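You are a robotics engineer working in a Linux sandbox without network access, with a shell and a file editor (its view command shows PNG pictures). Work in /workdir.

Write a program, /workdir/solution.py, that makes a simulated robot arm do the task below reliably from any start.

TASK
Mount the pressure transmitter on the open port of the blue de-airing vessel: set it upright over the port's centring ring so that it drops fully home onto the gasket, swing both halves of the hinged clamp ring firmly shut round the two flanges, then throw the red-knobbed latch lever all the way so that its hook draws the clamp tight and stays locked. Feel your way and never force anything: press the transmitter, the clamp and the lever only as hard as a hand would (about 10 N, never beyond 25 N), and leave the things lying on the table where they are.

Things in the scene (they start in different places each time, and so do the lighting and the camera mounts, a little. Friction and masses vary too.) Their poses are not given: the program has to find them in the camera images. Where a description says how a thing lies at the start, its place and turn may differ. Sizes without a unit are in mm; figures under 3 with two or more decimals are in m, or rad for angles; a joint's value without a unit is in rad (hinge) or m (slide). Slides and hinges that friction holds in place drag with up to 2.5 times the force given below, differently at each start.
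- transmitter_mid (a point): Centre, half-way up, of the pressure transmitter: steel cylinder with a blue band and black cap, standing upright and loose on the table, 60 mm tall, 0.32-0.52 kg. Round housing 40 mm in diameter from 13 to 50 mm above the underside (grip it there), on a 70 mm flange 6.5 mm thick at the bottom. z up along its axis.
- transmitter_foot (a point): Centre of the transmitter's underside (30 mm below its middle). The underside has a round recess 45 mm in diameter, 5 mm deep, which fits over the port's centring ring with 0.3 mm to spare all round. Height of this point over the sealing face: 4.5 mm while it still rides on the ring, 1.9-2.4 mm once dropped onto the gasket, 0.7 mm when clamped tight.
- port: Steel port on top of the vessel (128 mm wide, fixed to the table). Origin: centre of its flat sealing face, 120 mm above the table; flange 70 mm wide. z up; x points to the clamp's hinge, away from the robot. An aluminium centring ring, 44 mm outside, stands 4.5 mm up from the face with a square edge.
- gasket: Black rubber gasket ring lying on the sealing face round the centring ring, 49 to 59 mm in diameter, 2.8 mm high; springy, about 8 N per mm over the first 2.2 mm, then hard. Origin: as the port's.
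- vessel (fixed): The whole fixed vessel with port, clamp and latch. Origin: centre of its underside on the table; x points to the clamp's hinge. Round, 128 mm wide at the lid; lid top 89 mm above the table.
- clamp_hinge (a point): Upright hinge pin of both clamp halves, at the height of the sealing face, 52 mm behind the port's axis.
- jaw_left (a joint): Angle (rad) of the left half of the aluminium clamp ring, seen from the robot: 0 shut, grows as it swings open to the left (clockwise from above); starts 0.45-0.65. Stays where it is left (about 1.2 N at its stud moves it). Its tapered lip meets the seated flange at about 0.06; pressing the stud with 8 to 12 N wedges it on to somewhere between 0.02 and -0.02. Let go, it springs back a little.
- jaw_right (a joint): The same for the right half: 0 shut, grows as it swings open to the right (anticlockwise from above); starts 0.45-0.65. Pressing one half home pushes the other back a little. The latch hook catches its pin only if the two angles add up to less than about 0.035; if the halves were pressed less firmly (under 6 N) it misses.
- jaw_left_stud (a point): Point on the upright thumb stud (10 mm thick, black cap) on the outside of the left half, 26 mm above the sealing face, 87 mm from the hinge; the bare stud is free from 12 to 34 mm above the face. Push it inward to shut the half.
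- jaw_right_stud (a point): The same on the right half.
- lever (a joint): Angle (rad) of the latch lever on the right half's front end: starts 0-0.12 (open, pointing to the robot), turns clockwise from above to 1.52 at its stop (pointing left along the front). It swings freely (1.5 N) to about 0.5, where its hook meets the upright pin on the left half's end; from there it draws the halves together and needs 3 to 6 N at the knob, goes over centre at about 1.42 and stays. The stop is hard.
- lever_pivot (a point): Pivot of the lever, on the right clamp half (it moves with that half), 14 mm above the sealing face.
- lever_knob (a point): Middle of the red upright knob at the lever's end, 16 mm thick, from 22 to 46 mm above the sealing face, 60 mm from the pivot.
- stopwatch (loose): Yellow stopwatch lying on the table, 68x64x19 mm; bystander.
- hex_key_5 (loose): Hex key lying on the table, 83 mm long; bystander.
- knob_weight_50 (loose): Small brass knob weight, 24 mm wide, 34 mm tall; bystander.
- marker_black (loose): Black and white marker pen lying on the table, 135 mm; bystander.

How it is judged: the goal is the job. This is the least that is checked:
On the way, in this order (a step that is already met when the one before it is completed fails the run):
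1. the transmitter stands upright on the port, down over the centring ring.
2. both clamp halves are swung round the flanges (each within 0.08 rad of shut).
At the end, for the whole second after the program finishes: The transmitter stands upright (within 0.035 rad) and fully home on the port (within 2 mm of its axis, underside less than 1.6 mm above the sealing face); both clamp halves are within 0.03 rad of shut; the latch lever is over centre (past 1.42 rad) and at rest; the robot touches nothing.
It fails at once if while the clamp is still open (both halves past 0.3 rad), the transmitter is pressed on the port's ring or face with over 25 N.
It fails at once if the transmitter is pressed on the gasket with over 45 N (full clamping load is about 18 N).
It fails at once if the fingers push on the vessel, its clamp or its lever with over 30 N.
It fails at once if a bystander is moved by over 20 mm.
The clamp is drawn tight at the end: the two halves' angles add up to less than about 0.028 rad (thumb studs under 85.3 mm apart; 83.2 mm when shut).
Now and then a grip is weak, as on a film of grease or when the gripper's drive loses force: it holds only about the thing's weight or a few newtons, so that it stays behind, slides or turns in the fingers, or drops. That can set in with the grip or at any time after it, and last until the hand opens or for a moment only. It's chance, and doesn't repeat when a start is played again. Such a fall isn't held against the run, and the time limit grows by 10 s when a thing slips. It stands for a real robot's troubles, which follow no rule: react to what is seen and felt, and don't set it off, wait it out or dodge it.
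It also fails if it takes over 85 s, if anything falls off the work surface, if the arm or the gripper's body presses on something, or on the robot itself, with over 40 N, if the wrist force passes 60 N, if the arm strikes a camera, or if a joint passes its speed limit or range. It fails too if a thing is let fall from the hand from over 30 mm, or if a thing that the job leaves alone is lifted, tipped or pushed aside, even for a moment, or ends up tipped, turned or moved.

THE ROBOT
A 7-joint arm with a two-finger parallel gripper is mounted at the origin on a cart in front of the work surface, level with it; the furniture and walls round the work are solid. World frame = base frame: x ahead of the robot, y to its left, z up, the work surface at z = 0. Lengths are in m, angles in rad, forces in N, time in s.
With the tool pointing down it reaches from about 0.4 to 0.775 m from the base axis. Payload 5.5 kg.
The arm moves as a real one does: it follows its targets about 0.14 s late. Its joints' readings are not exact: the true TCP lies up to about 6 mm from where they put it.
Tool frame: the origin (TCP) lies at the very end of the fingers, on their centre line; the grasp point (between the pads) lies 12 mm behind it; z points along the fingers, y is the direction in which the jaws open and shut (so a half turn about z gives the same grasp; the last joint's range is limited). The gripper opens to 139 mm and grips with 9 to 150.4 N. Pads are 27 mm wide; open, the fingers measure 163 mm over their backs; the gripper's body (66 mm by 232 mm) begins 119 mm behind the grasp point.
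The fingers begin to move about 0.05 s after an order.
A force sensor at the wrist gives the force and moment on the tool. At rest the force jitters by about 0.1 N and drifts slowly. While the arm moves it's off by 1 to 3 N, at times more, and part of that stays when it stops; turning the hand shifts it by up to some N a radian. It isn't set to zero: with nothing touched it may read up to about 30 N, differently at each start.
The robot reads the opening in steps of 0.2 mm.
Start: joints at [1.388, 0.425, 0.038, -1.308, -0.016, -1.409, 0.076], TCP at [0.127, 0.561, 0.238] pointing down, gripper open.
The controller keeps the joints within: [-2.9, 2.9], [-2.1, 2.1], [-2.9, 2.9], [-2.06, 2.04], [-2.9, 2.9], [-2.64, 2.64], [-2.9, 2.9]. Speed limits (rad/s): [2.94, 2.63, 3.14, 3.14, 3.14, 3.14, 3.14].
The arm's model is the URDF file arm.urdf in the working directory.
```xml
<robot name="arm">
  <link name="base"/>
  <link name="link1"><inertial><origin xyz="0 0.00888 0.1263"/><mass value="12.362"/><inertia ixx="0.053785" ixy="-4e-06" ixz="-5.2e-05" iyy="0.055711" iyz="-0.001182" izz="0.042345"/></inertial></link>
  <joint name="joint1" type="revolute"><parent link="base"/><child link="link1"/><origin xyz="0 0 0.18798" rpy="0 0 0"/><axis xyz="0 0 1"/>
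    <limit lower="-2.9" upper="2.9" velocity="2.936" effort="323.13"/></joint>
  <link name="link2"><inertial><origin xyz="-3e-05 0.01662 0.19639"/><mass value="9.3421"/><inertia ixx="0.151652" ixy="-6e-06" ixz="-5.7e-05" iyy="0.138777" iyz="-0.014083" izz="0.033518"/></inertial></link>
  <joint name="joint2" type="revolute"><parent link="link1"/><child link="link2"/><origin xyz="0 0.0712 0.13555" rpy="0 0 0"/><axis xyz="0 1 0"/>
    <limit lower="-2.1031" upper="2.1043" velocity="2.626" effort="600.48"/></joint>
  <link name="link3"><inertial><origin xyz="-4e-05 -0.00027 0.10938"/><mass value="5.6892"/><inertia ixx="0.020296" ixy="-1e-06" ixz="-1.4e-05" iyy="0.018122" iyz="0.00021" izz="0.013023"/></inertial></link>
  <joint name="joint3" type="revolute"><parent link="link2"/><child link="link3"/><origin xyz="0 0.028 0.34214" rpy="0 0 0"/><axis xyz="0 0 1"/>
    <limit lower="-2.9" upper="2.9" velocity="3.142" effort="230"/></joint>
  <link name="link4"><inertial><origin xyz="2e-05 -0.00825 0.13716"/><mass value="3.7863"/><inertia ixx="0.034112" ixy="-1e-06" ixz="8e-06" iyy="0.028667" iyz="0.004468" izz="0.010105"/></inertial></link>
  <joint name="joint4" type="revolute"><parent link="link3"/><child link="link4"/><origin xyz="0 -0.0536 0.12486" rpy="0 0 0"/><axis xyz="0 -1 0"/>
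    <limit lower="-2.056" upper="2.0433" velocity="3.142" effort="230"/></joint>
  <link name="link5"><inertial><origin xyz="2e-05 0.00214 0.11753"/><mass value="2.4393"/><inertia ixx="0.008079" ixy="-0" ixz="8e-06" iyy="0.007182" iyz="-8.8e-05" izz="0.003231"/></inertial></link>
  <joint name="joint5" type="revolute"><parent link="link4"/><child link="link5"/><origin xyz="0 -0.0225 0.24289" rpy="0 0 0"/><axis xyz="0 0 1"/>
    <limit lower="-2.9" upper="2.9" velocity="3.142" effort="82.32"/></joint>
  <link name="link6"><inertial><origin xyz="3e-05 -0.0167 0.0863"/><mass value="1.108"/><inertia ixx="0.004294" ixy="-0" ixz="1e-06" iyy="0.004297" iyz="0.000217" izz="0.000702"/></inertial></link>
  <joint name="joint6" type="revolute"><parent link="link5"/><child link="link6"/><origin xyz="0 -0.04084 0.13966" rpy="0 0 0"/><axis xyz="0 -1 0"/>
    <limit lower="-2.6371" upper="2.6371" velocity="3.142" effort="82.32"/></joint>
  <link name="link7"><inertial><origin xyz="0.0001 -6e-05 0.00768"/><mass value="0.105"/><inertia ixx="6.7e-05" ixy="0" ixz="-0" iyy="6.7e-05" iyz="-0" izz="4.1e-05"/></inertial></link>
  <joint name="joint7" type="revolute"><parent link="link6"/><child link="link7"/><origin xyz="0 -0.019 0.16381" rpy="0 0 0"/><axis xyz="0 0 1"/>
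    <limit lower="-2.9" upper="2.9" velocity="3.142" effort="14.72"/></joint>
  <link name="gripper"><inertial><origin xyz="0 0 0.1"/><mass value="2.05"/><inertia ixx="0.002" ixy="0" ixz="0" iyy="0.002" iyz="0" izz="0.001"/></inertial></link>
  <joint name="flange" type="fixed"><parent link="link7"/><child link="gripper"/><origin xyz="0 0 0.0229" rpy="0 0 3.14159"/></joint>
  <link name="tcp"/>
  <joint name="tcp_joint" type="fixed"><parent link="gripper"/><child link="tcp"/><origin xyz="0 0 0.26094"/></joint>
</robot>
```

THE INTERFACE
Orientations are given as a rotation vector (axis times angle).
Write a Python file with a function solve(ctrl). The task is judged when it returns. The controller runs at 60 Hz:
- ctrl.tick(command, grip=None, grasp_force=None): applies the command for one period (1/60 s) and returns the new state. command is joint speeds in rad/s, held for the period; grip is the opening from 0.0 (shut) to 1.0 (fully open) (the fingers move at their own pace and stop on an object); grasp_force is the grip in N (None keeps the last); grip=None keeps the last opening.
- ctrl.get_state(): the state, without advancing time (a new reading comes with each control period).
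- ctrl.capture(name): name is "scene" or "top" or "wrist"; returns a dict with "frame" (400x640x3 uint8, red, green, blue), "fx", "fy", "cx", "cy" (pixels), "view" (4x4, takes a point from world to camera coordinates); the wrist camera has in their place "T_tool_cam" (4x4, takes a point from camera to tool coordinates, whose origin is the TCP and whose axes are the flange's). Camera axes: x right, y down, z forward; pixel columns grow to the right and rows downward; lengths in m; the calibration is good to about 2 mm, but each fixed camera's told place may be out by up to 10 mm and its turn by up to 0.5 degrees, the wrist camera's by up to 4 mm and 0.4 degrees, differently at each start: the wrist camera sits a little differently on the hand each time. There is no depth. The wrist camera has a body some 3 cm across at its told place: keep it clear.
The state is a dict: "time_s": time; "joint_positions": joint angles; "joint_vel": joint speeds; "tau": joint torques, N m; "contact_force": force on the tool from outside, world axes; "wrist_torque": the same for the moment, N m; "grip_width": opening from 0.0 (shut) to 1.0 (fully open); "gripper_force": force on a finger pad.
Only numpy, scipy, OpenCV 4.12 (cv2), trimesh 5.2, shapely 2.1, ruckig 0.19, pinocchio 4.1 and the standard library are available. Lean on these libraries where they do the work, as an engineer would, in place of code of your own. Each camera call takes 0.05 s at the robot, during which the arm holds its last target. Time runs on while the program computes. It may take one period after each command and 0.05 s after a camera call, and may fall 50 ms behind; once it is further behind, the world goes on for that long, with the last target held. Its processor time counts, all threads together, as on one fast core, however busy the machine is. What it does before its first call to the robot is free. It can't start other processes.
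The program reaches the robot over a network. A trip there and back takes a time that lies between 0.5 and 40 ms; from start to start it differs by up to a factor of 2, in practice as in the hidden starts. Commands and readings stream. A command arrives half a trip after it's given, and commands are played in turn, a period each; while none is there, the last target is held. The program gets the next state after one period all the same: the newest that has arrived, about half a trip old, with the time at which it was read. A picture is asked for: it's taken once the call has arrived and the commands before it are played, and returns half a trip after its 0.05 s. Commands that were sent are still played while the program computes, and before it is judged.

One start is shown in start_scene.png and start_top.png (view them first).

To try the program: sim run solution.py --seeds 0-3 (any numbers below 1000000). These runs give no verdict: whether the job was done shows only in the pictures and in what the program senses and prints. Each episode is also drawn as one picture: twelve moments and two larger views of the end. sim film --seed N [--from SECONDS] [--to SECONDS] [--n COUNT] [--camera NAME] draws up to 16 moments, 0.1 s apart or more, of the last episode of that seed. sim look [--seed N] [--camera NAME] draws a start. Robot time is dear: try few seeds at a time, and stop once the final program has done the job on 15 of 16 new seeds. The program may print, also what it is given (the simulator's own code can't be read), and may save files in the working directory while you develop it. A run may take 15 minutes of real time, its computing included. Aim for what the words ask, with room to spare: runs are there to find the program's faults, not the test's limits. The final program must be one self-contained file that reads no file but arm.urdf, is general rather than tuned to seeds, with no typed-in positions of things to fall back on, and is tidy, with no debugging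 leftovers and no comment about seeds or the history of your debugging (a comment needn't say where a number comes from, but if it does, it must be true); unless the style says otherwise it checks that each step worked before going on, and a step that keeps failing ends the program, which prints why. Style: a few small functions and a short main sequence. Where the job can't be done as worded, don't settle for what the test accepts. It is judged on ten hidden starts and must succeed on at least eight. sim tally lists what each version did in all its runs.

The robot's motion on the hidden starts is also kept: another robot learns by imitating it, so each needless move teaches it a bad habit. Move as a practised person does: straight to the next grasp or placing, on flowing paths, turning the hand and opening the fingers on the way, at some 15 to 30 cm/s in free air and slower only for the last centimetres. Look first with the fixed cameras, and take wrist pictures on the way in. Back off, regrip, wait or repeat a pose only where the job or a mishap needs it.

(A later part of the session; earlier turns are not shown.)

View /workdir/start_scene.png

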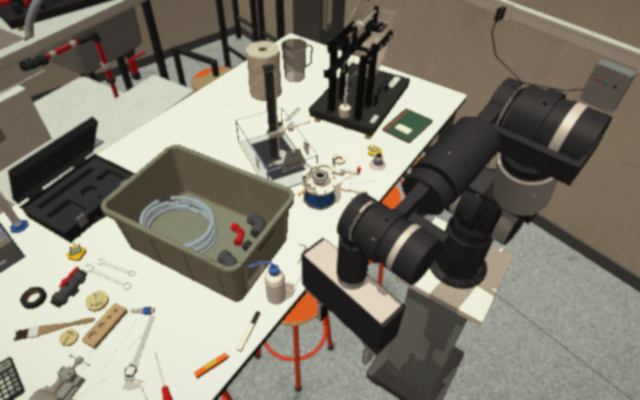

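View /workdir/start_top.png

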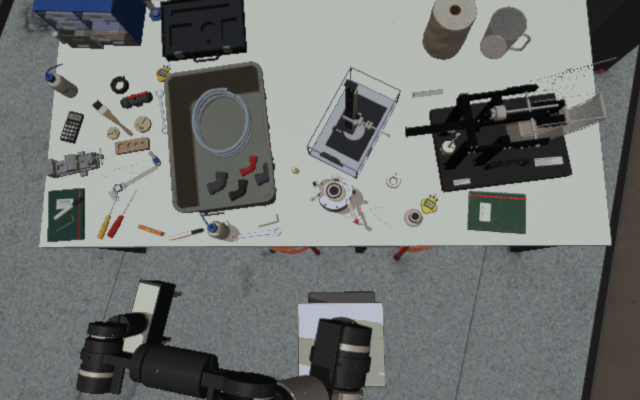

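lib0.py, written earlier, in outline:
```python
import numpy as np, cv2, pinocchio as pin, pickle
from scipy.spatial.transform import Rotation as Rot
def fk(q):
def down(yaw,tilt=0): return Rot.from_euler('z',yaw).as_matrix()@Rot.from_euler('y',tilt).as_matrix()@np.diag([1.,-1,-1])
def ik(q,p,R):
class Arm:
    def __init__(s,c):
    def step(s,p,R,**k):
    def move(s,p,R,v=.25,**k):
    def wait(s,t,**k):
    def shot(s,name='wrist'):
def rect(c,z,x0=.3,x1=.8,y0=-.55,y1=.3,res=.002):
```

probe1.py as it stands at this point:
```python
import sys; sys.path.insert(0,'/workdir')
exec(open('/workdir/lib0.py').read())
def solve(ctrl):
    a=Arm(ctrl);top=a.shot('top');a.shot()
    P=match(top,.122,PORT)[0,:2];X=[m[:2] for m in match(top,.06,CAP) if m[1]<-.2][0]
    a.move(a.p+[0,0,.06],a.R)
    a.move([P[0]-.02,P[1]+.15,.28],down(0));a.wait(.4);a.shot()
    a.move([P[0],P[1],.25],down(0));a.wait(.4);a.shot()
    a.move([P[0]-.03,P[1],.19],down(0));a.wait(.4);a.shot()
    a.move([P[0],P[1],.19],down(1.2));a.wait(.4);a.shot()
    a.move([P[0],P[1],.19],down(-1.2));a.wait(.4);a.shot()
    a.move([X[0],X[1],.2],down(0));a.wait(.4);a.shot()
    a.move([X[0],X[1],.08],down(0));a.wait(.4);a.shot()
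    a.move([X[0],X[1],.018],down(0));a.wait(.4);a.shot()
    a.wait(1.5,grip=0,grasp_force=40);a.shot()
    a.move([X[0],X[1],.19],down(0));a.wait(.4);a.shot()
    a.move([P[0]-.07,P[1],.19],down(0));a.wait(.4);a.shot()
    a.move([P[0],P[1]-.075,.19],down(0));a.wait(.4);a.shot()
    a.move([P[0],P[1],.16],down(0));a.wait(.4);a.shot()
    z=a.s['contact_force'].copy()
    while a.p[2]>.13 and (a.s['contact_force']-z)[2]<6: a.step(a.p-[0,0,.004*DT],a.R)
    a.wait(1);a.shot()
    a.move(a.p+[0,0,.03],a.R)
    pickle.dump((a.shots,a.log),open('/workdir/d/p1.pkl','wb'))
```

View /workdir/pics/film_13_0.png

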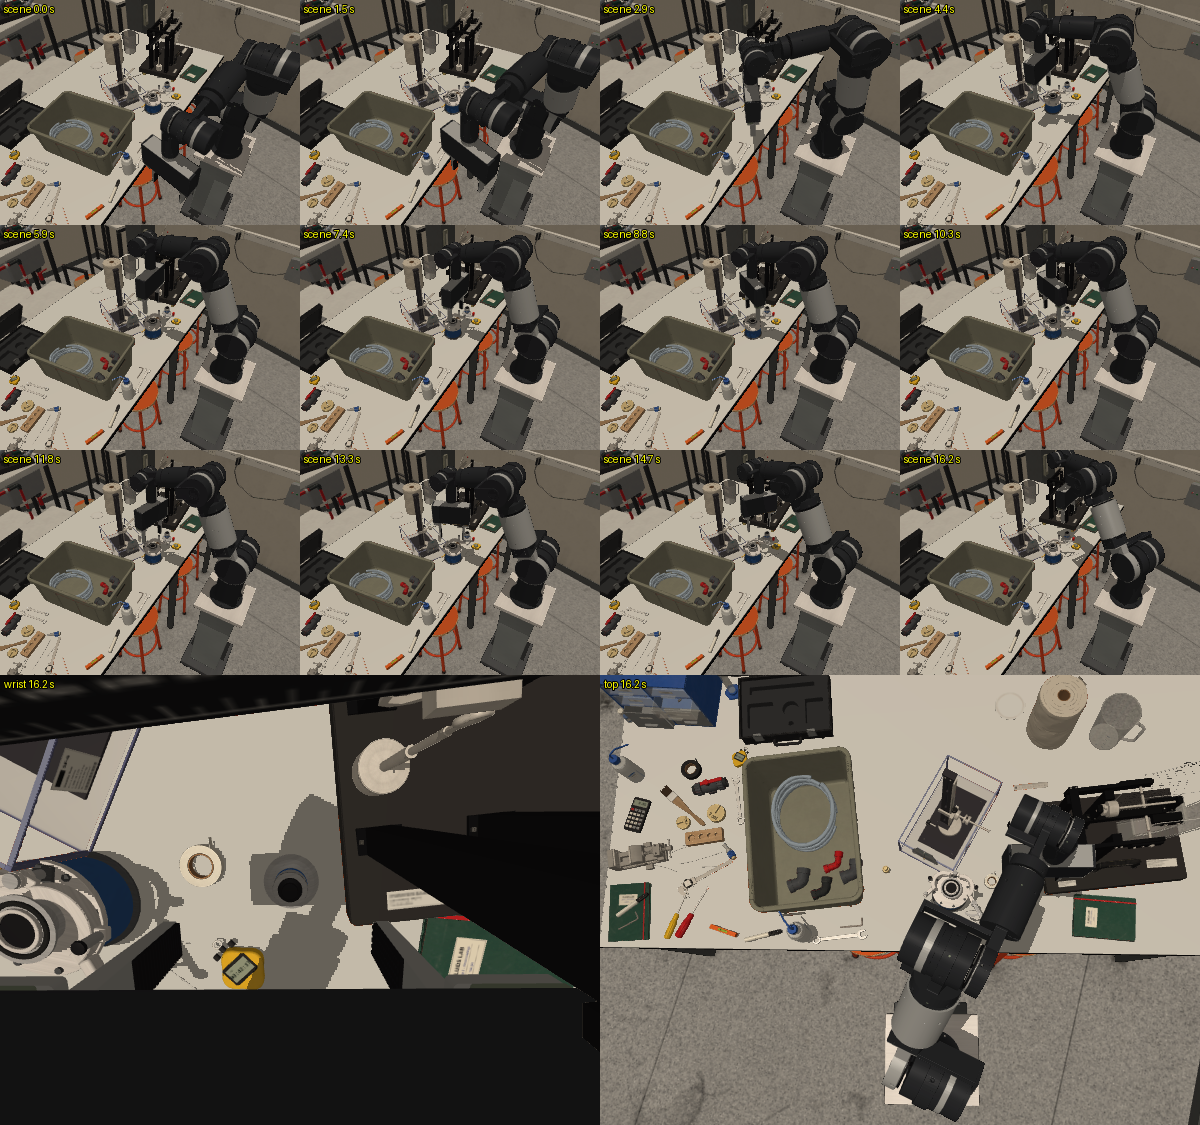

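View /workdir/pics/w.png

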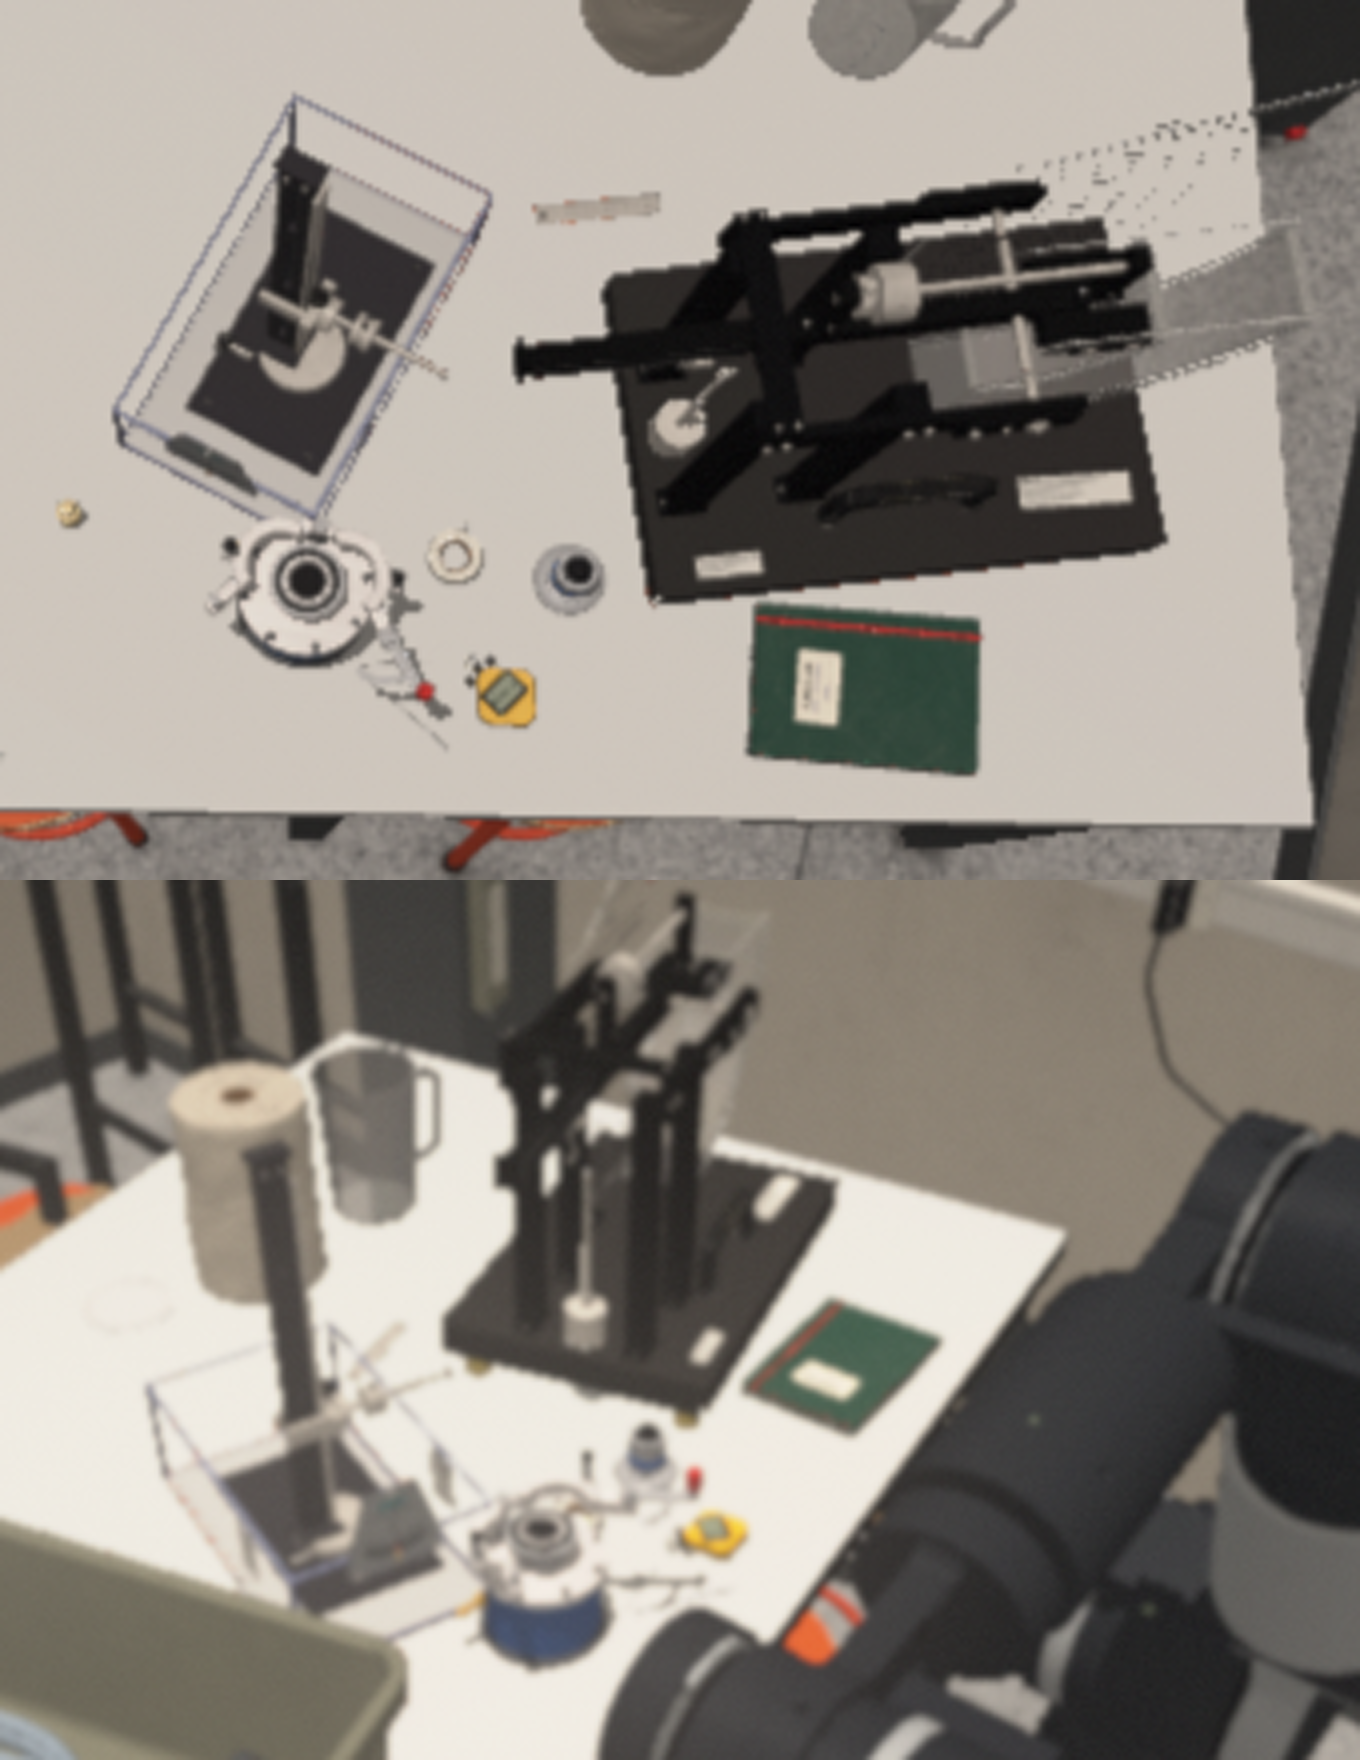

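```bash
cd /workdir; python - <<'E'
from lib0 import *
import glob
np.set_printoptions(precision=3,suppress=True,linewidth=200)
d=pickle.load(open('d/p0_111025.pkl','rb'))
def ray(c,u,v):
    T=np.linalg.inv(c['view']);r=T[:3,:3]@[(u-c['cx'])/c['fx'],(v-c['cy'])/c['fy'],1];return T[:3,3],r/np.linalg.norm(r)
def tri(a,b):
    o1,r1=ray(d['top'],280+a[0]/4-.5,40+a[1]/4-.5);o2,r2=ray(d['scene'],180+b[0]/4-.5,(b[1]-880)/4-.5)
    t=np.linalg.lstsq(np.c_[r1,-r2],o2-o1,rcond=None)[0];return o1+t[0]*r1,o2+t[1]*r2
for n,a,b in [('post foot',(672,500),(642,1355)),('post top',(785,435),(645,1098)),('beam end',(520,360),(508,1170)),('plate corner',(652,600),(700,1395)),('farpost top',(748,222),(520,1045)),('tankpost',(300,165),(268,1155)),('rod',(447,375),(452,1372)),('tank corner',(318,512),(485,1505)),('knob',(426,692),(694,1473)),('cap',(578,569),(647,1433)),('post2 foot',(790,490),(683,1295))]: print(n,*tri(a,b))
# rectify mean top at several z
fs=sorted(glob.glob('d/p0*'))
ims=[]
for z in (.05,.15,.25,.35):
    im=np.mean([rect(pickle.load(open(f,'rb'))['top'],z,x0=.3,x1=1.,y0=-.7,y1=.7,res=.002)[0] for f in fs],0).astype('u1');ims.append(im)
cv2.imwrite('pics/w.png',np.vstack([np.hstack(ims[:2]),np.hstack(ims[2:])])[...,::-1])
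E
```

View /workdir/pics/w.png

```text
post foot [ 0.658 -0.414  0.067] [ 0.636 -0.423  0.064]
post top [ 0.642 -0.435  0.361] [ 0.648 -0.432  0.362]
beam end [ 0.702 -0.227  0.377] [ 0.686 -0.234  0.373]
plate corner [ 0.564 -0.393  0.058] [ 0.552 -0.398  0.057]
farpost top [ 0.805 -0.405  0.399] [ 0.78  -0.416  0.393]
tankpost [ 0.841 -0.053  0.444] [ 0.824 -0.062  0.437]
rod [ 0.759 -0.197  0.147] [ 0.741 -0.205  0.143]
tank corner [ 0.642 -0.079  0.106] [ 0.63  -0.084  0.103]
knob [ 0.466 -0.17   0.151] [ 0.452 -0.175  0.15 ]
cap [ 0.598 -0.329  0.038] [ 0.583 -0.335  0.037]
post2 foot [ 0.663 -0.52   0.08 ] [ 0.64  -0.529  0.078]
```

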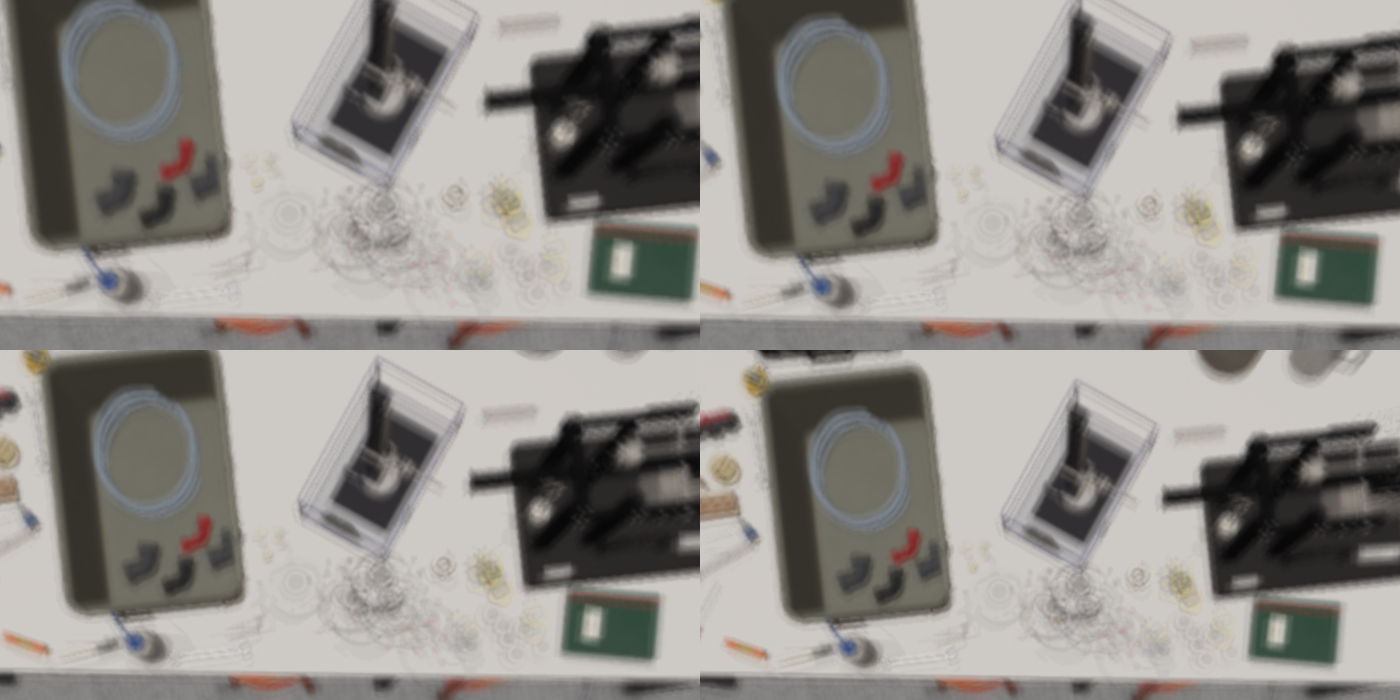

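```bash
cd /workdir; cat > probe1.py <<'E'
exec(open('/workdir/lib0.py').read())
def solve(ctrl):
    a=Arm(ctrl);top=a.shot('top');a.shot()
    P=match(top,.122,PORT)[0,:2];X=[m[:2] for m in match(top,.06,CAP) if m[1]<-.2][0]
    def save():pickle.dump((a.shots,a.log),open('/workdir/d/p1.pkl','wb'))
    t=-.2;yw=np.arctan2(X[1],X[0])
    a.move([P[0]-.04,P[1]+.15,.28],down(0));a.wait(.4);a.shot()
    a.move([P[0]-.04,P[1],.25],down(0));a.wait(.4);a.shot()
    a.move([P[0]-.03,P[1],.19],down(0));a.wait(.4);a.shot()
    a.move([P[0],P[1],.18],down(0,t));a.wait(.4);a.shot()
    a.move([P[0]-.06,P[1]+.05,.18],down(1.2,.3));a.wait(.4);a.shot()
    a.move([X[0]-.05,X[1]+.05,.2],down(yw,t));a.wait(.4);a.shot();save()
    a.move([X[0],X[1],.08],down(yw,t),grip=.55);a.wait(.4);a.shot()
    a.move([X[0],X[1],.026],down(yw,t));a.wait(.4);a.shot()
    a.wait(1.,grip=0,grasp_force=40);a.shot();save()
    a.move([X[0]-.03,X[1]+.03,.2],down(yw,t));a.wait(.4);a.shot()
    a.move([P[0]-.07,P[1],.2],down(0,t));a.wait(.4);a.shot()
    a.move([P[0],P[1]-.075,.2],down(0,t));a.wait(.4);a.shot()
    a.move([P[0],P[1],.165],down(0,t));a.wait(.4);a.shot();save();a.wait(.3)
    z=a.s['contact_force'].copy()
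    while a.p[2]>.13 and (a.s['contact_force']-z)[2]<4: a.step(a.p-[0,0,.004*DT],a.R)
    a.wait(1);a.shot()
    a.move(a.p+[0,0,.01],a.R)
    save()
E
sim run probe1.py --seeds 0; python - <<'E'
from lib0 import *
s,l=pickle.load(open('d/p1.pkl','rb'))
ims=[c['frame'] for c in s[2:]]
ims+= [ims[0]*0]*(15-len(ims))
cv2.imwrite('pics/w.png',np.vstack([np.hstack(ims[i:i+3]) for i in range(0,15,3)])[...,::-1])
E
```

View /workdir/pics/w.png

```text
seed 0: ran (29.11 s, 0.19 s of it while the program computed)
  peaks (forces smoothed over 0.04 s; joint_speed as a share of its limit): {'wrist_N': 6.9, 'joint_speed': 0.3}
seed 0 drawn, picture: /workdir/pics/film_14_0.png
1 run
```

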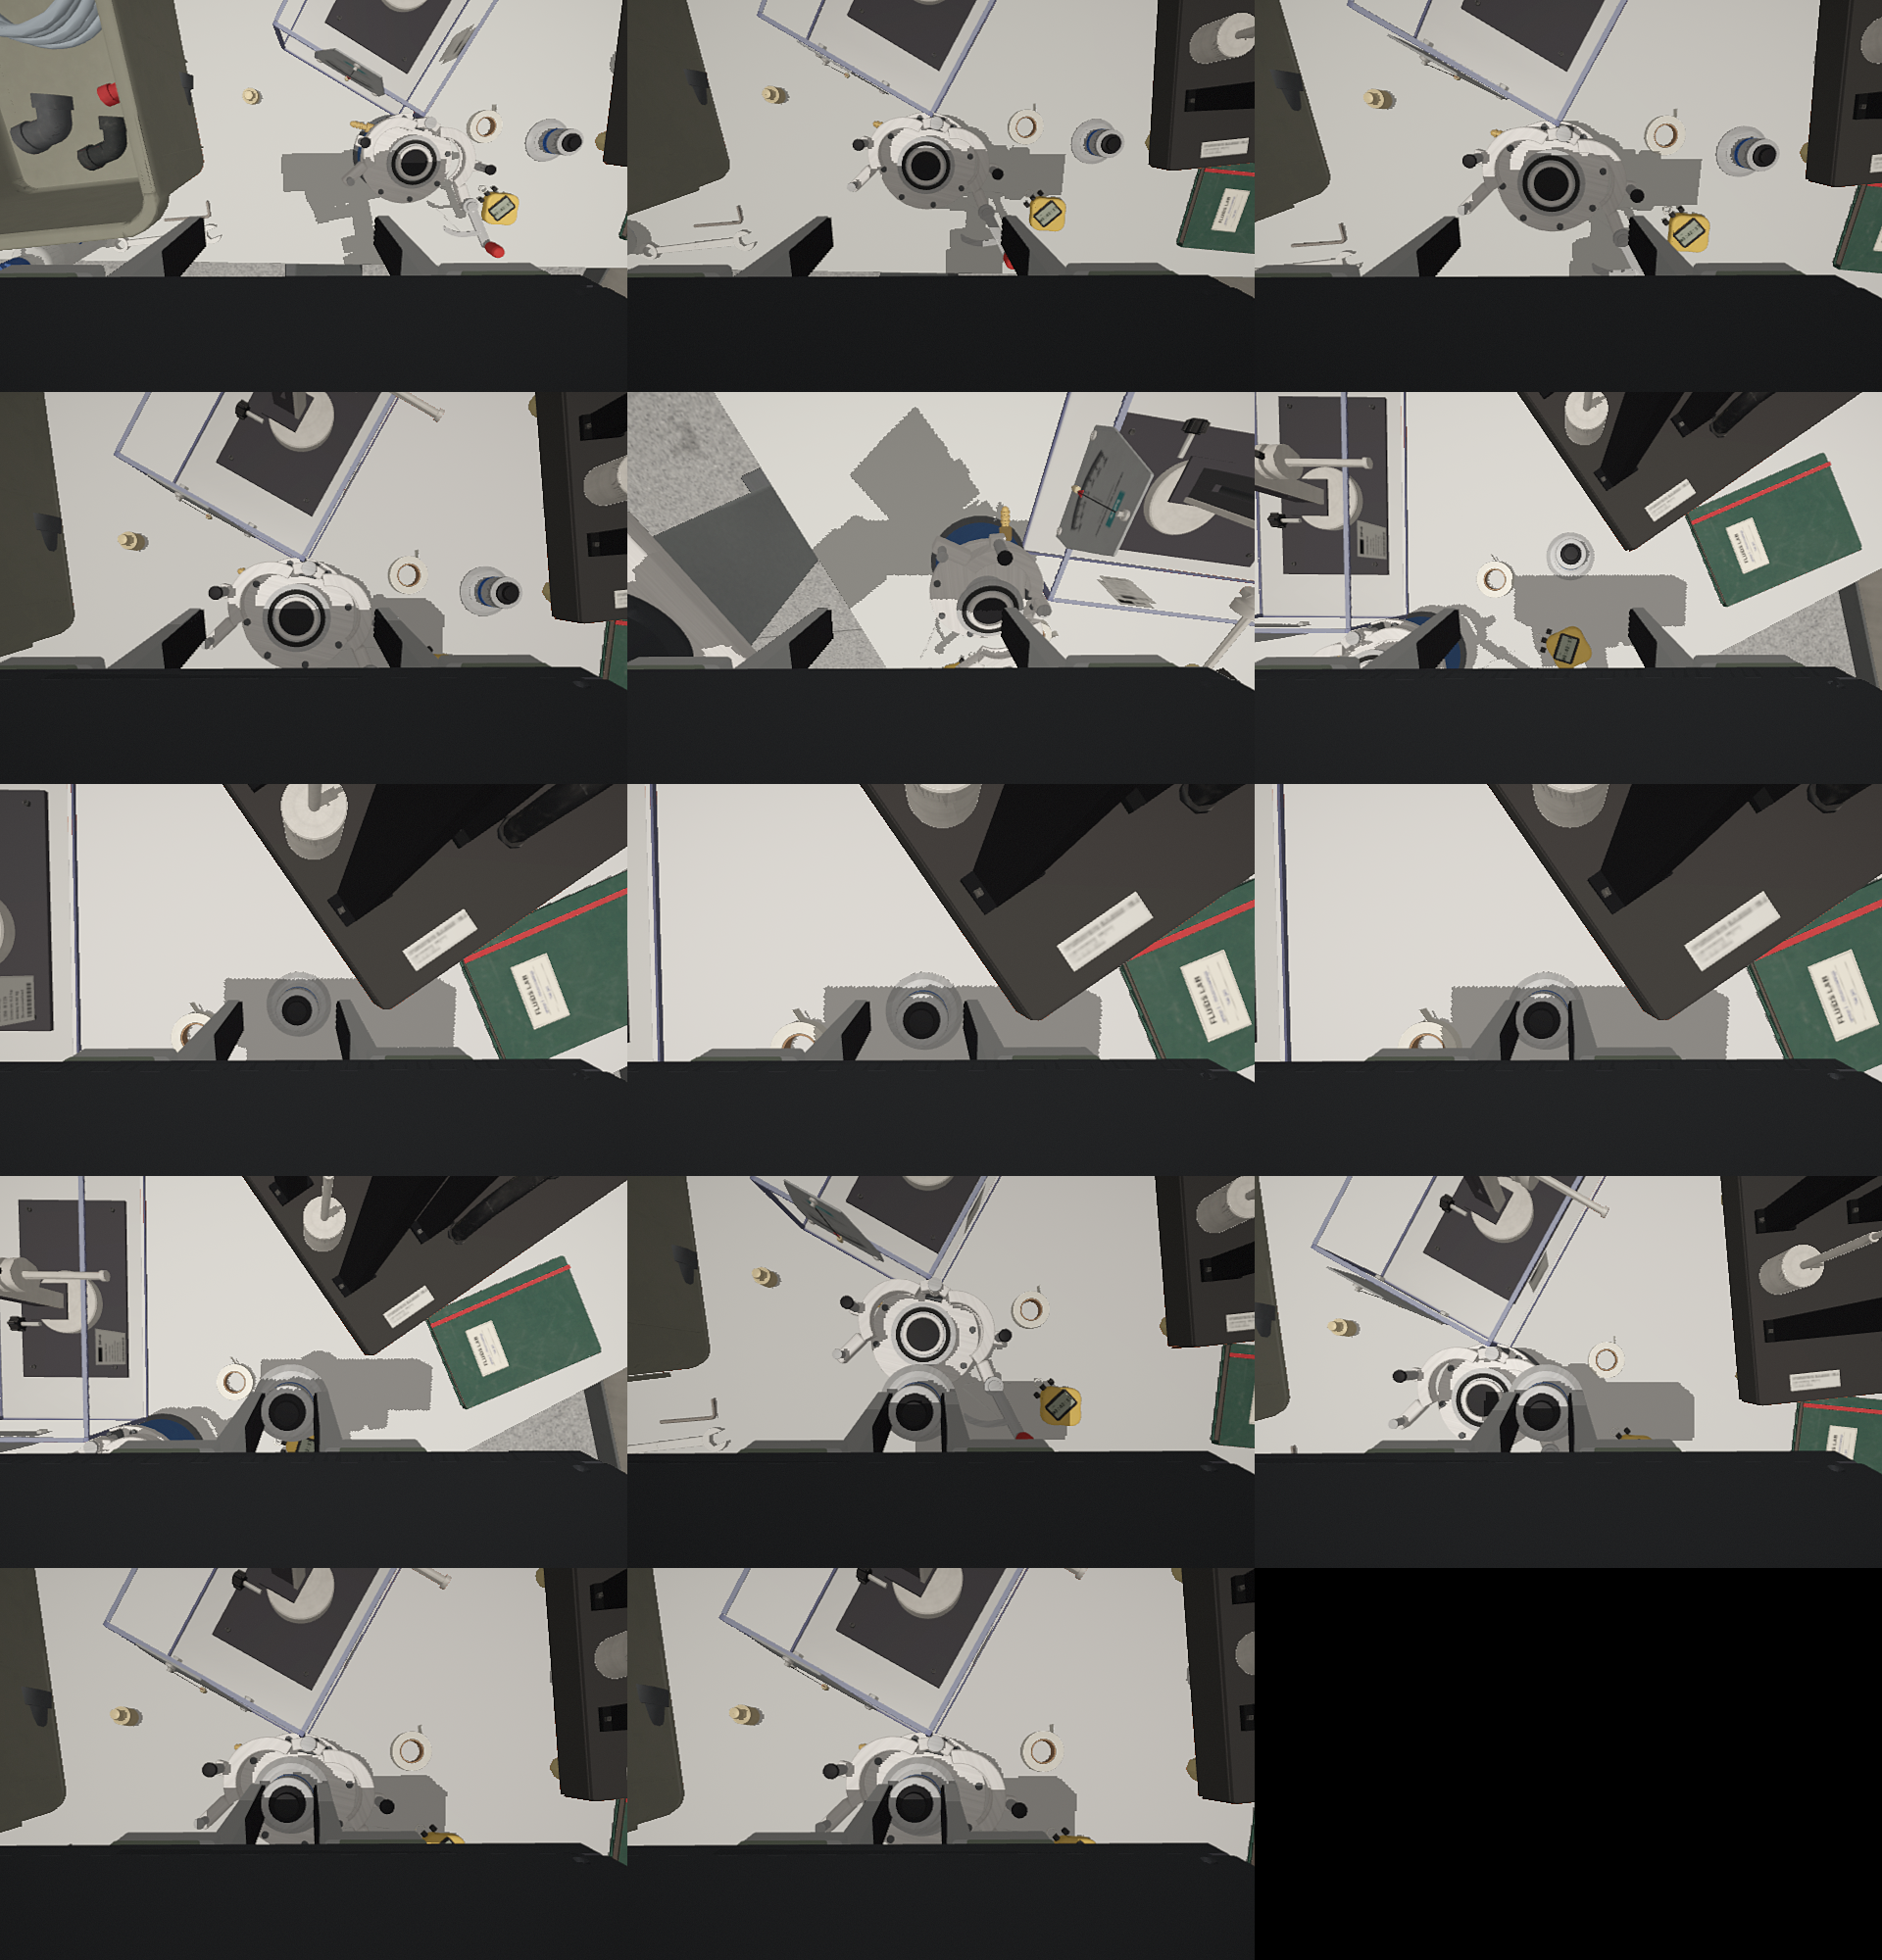

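```bash
cd /workdir; python - <<'E'
from lib0 import *
np.set_printoptions(precision=3,suppress=True,linewidth=200)
s,l=pickle.load(open('d/p1.pkl','rb'))
def cr(i,x,y,w=200,h=150,k=4): return cv2.resize(s[i]['frame'][y:y+h,x:x+w],None,fx=k,fy=k,interpolation=cv2.INTER_CUBIC)
ims=[cr(2,335,110,200,150),cr(12,205,90),cr(12,200,150),cr(4,460,85),cr(6,270,130),cr(9,200,150)]
cv2.imwrite('pics/w.png',np.vstack([np.hstack(ims[i:i+2]) for i in range(0,6,2)])[...,::-1])
for k,(st,q) in enumerate(l):
    if k%30==0 or (k>len(l)-130 and k%3==0): print('%.2f'%st['time_s'],fk(q)[:3,3]*1e3,(fk(st['joint_positions'])[:3,3]-fk(q)[:3,3])*1e3,st['contact_force']-l[0][0]['contact_force'],st['wrist_torque']-l[0][0]['wrist_torque'],'%.1f %.1f'%(st['grip_width']*139,st['gripper_force']))
E
```

View /workdir/pics/w.png

```text
Traceback (most recent call last):
  File "<stdin>", line 6, in <module>
ValueError: all the input array dimensions except for the concatenation axis must match exactly, but along dimension 1, the array at index 0 has size 1600 and the array at index 1 has size 1520
```

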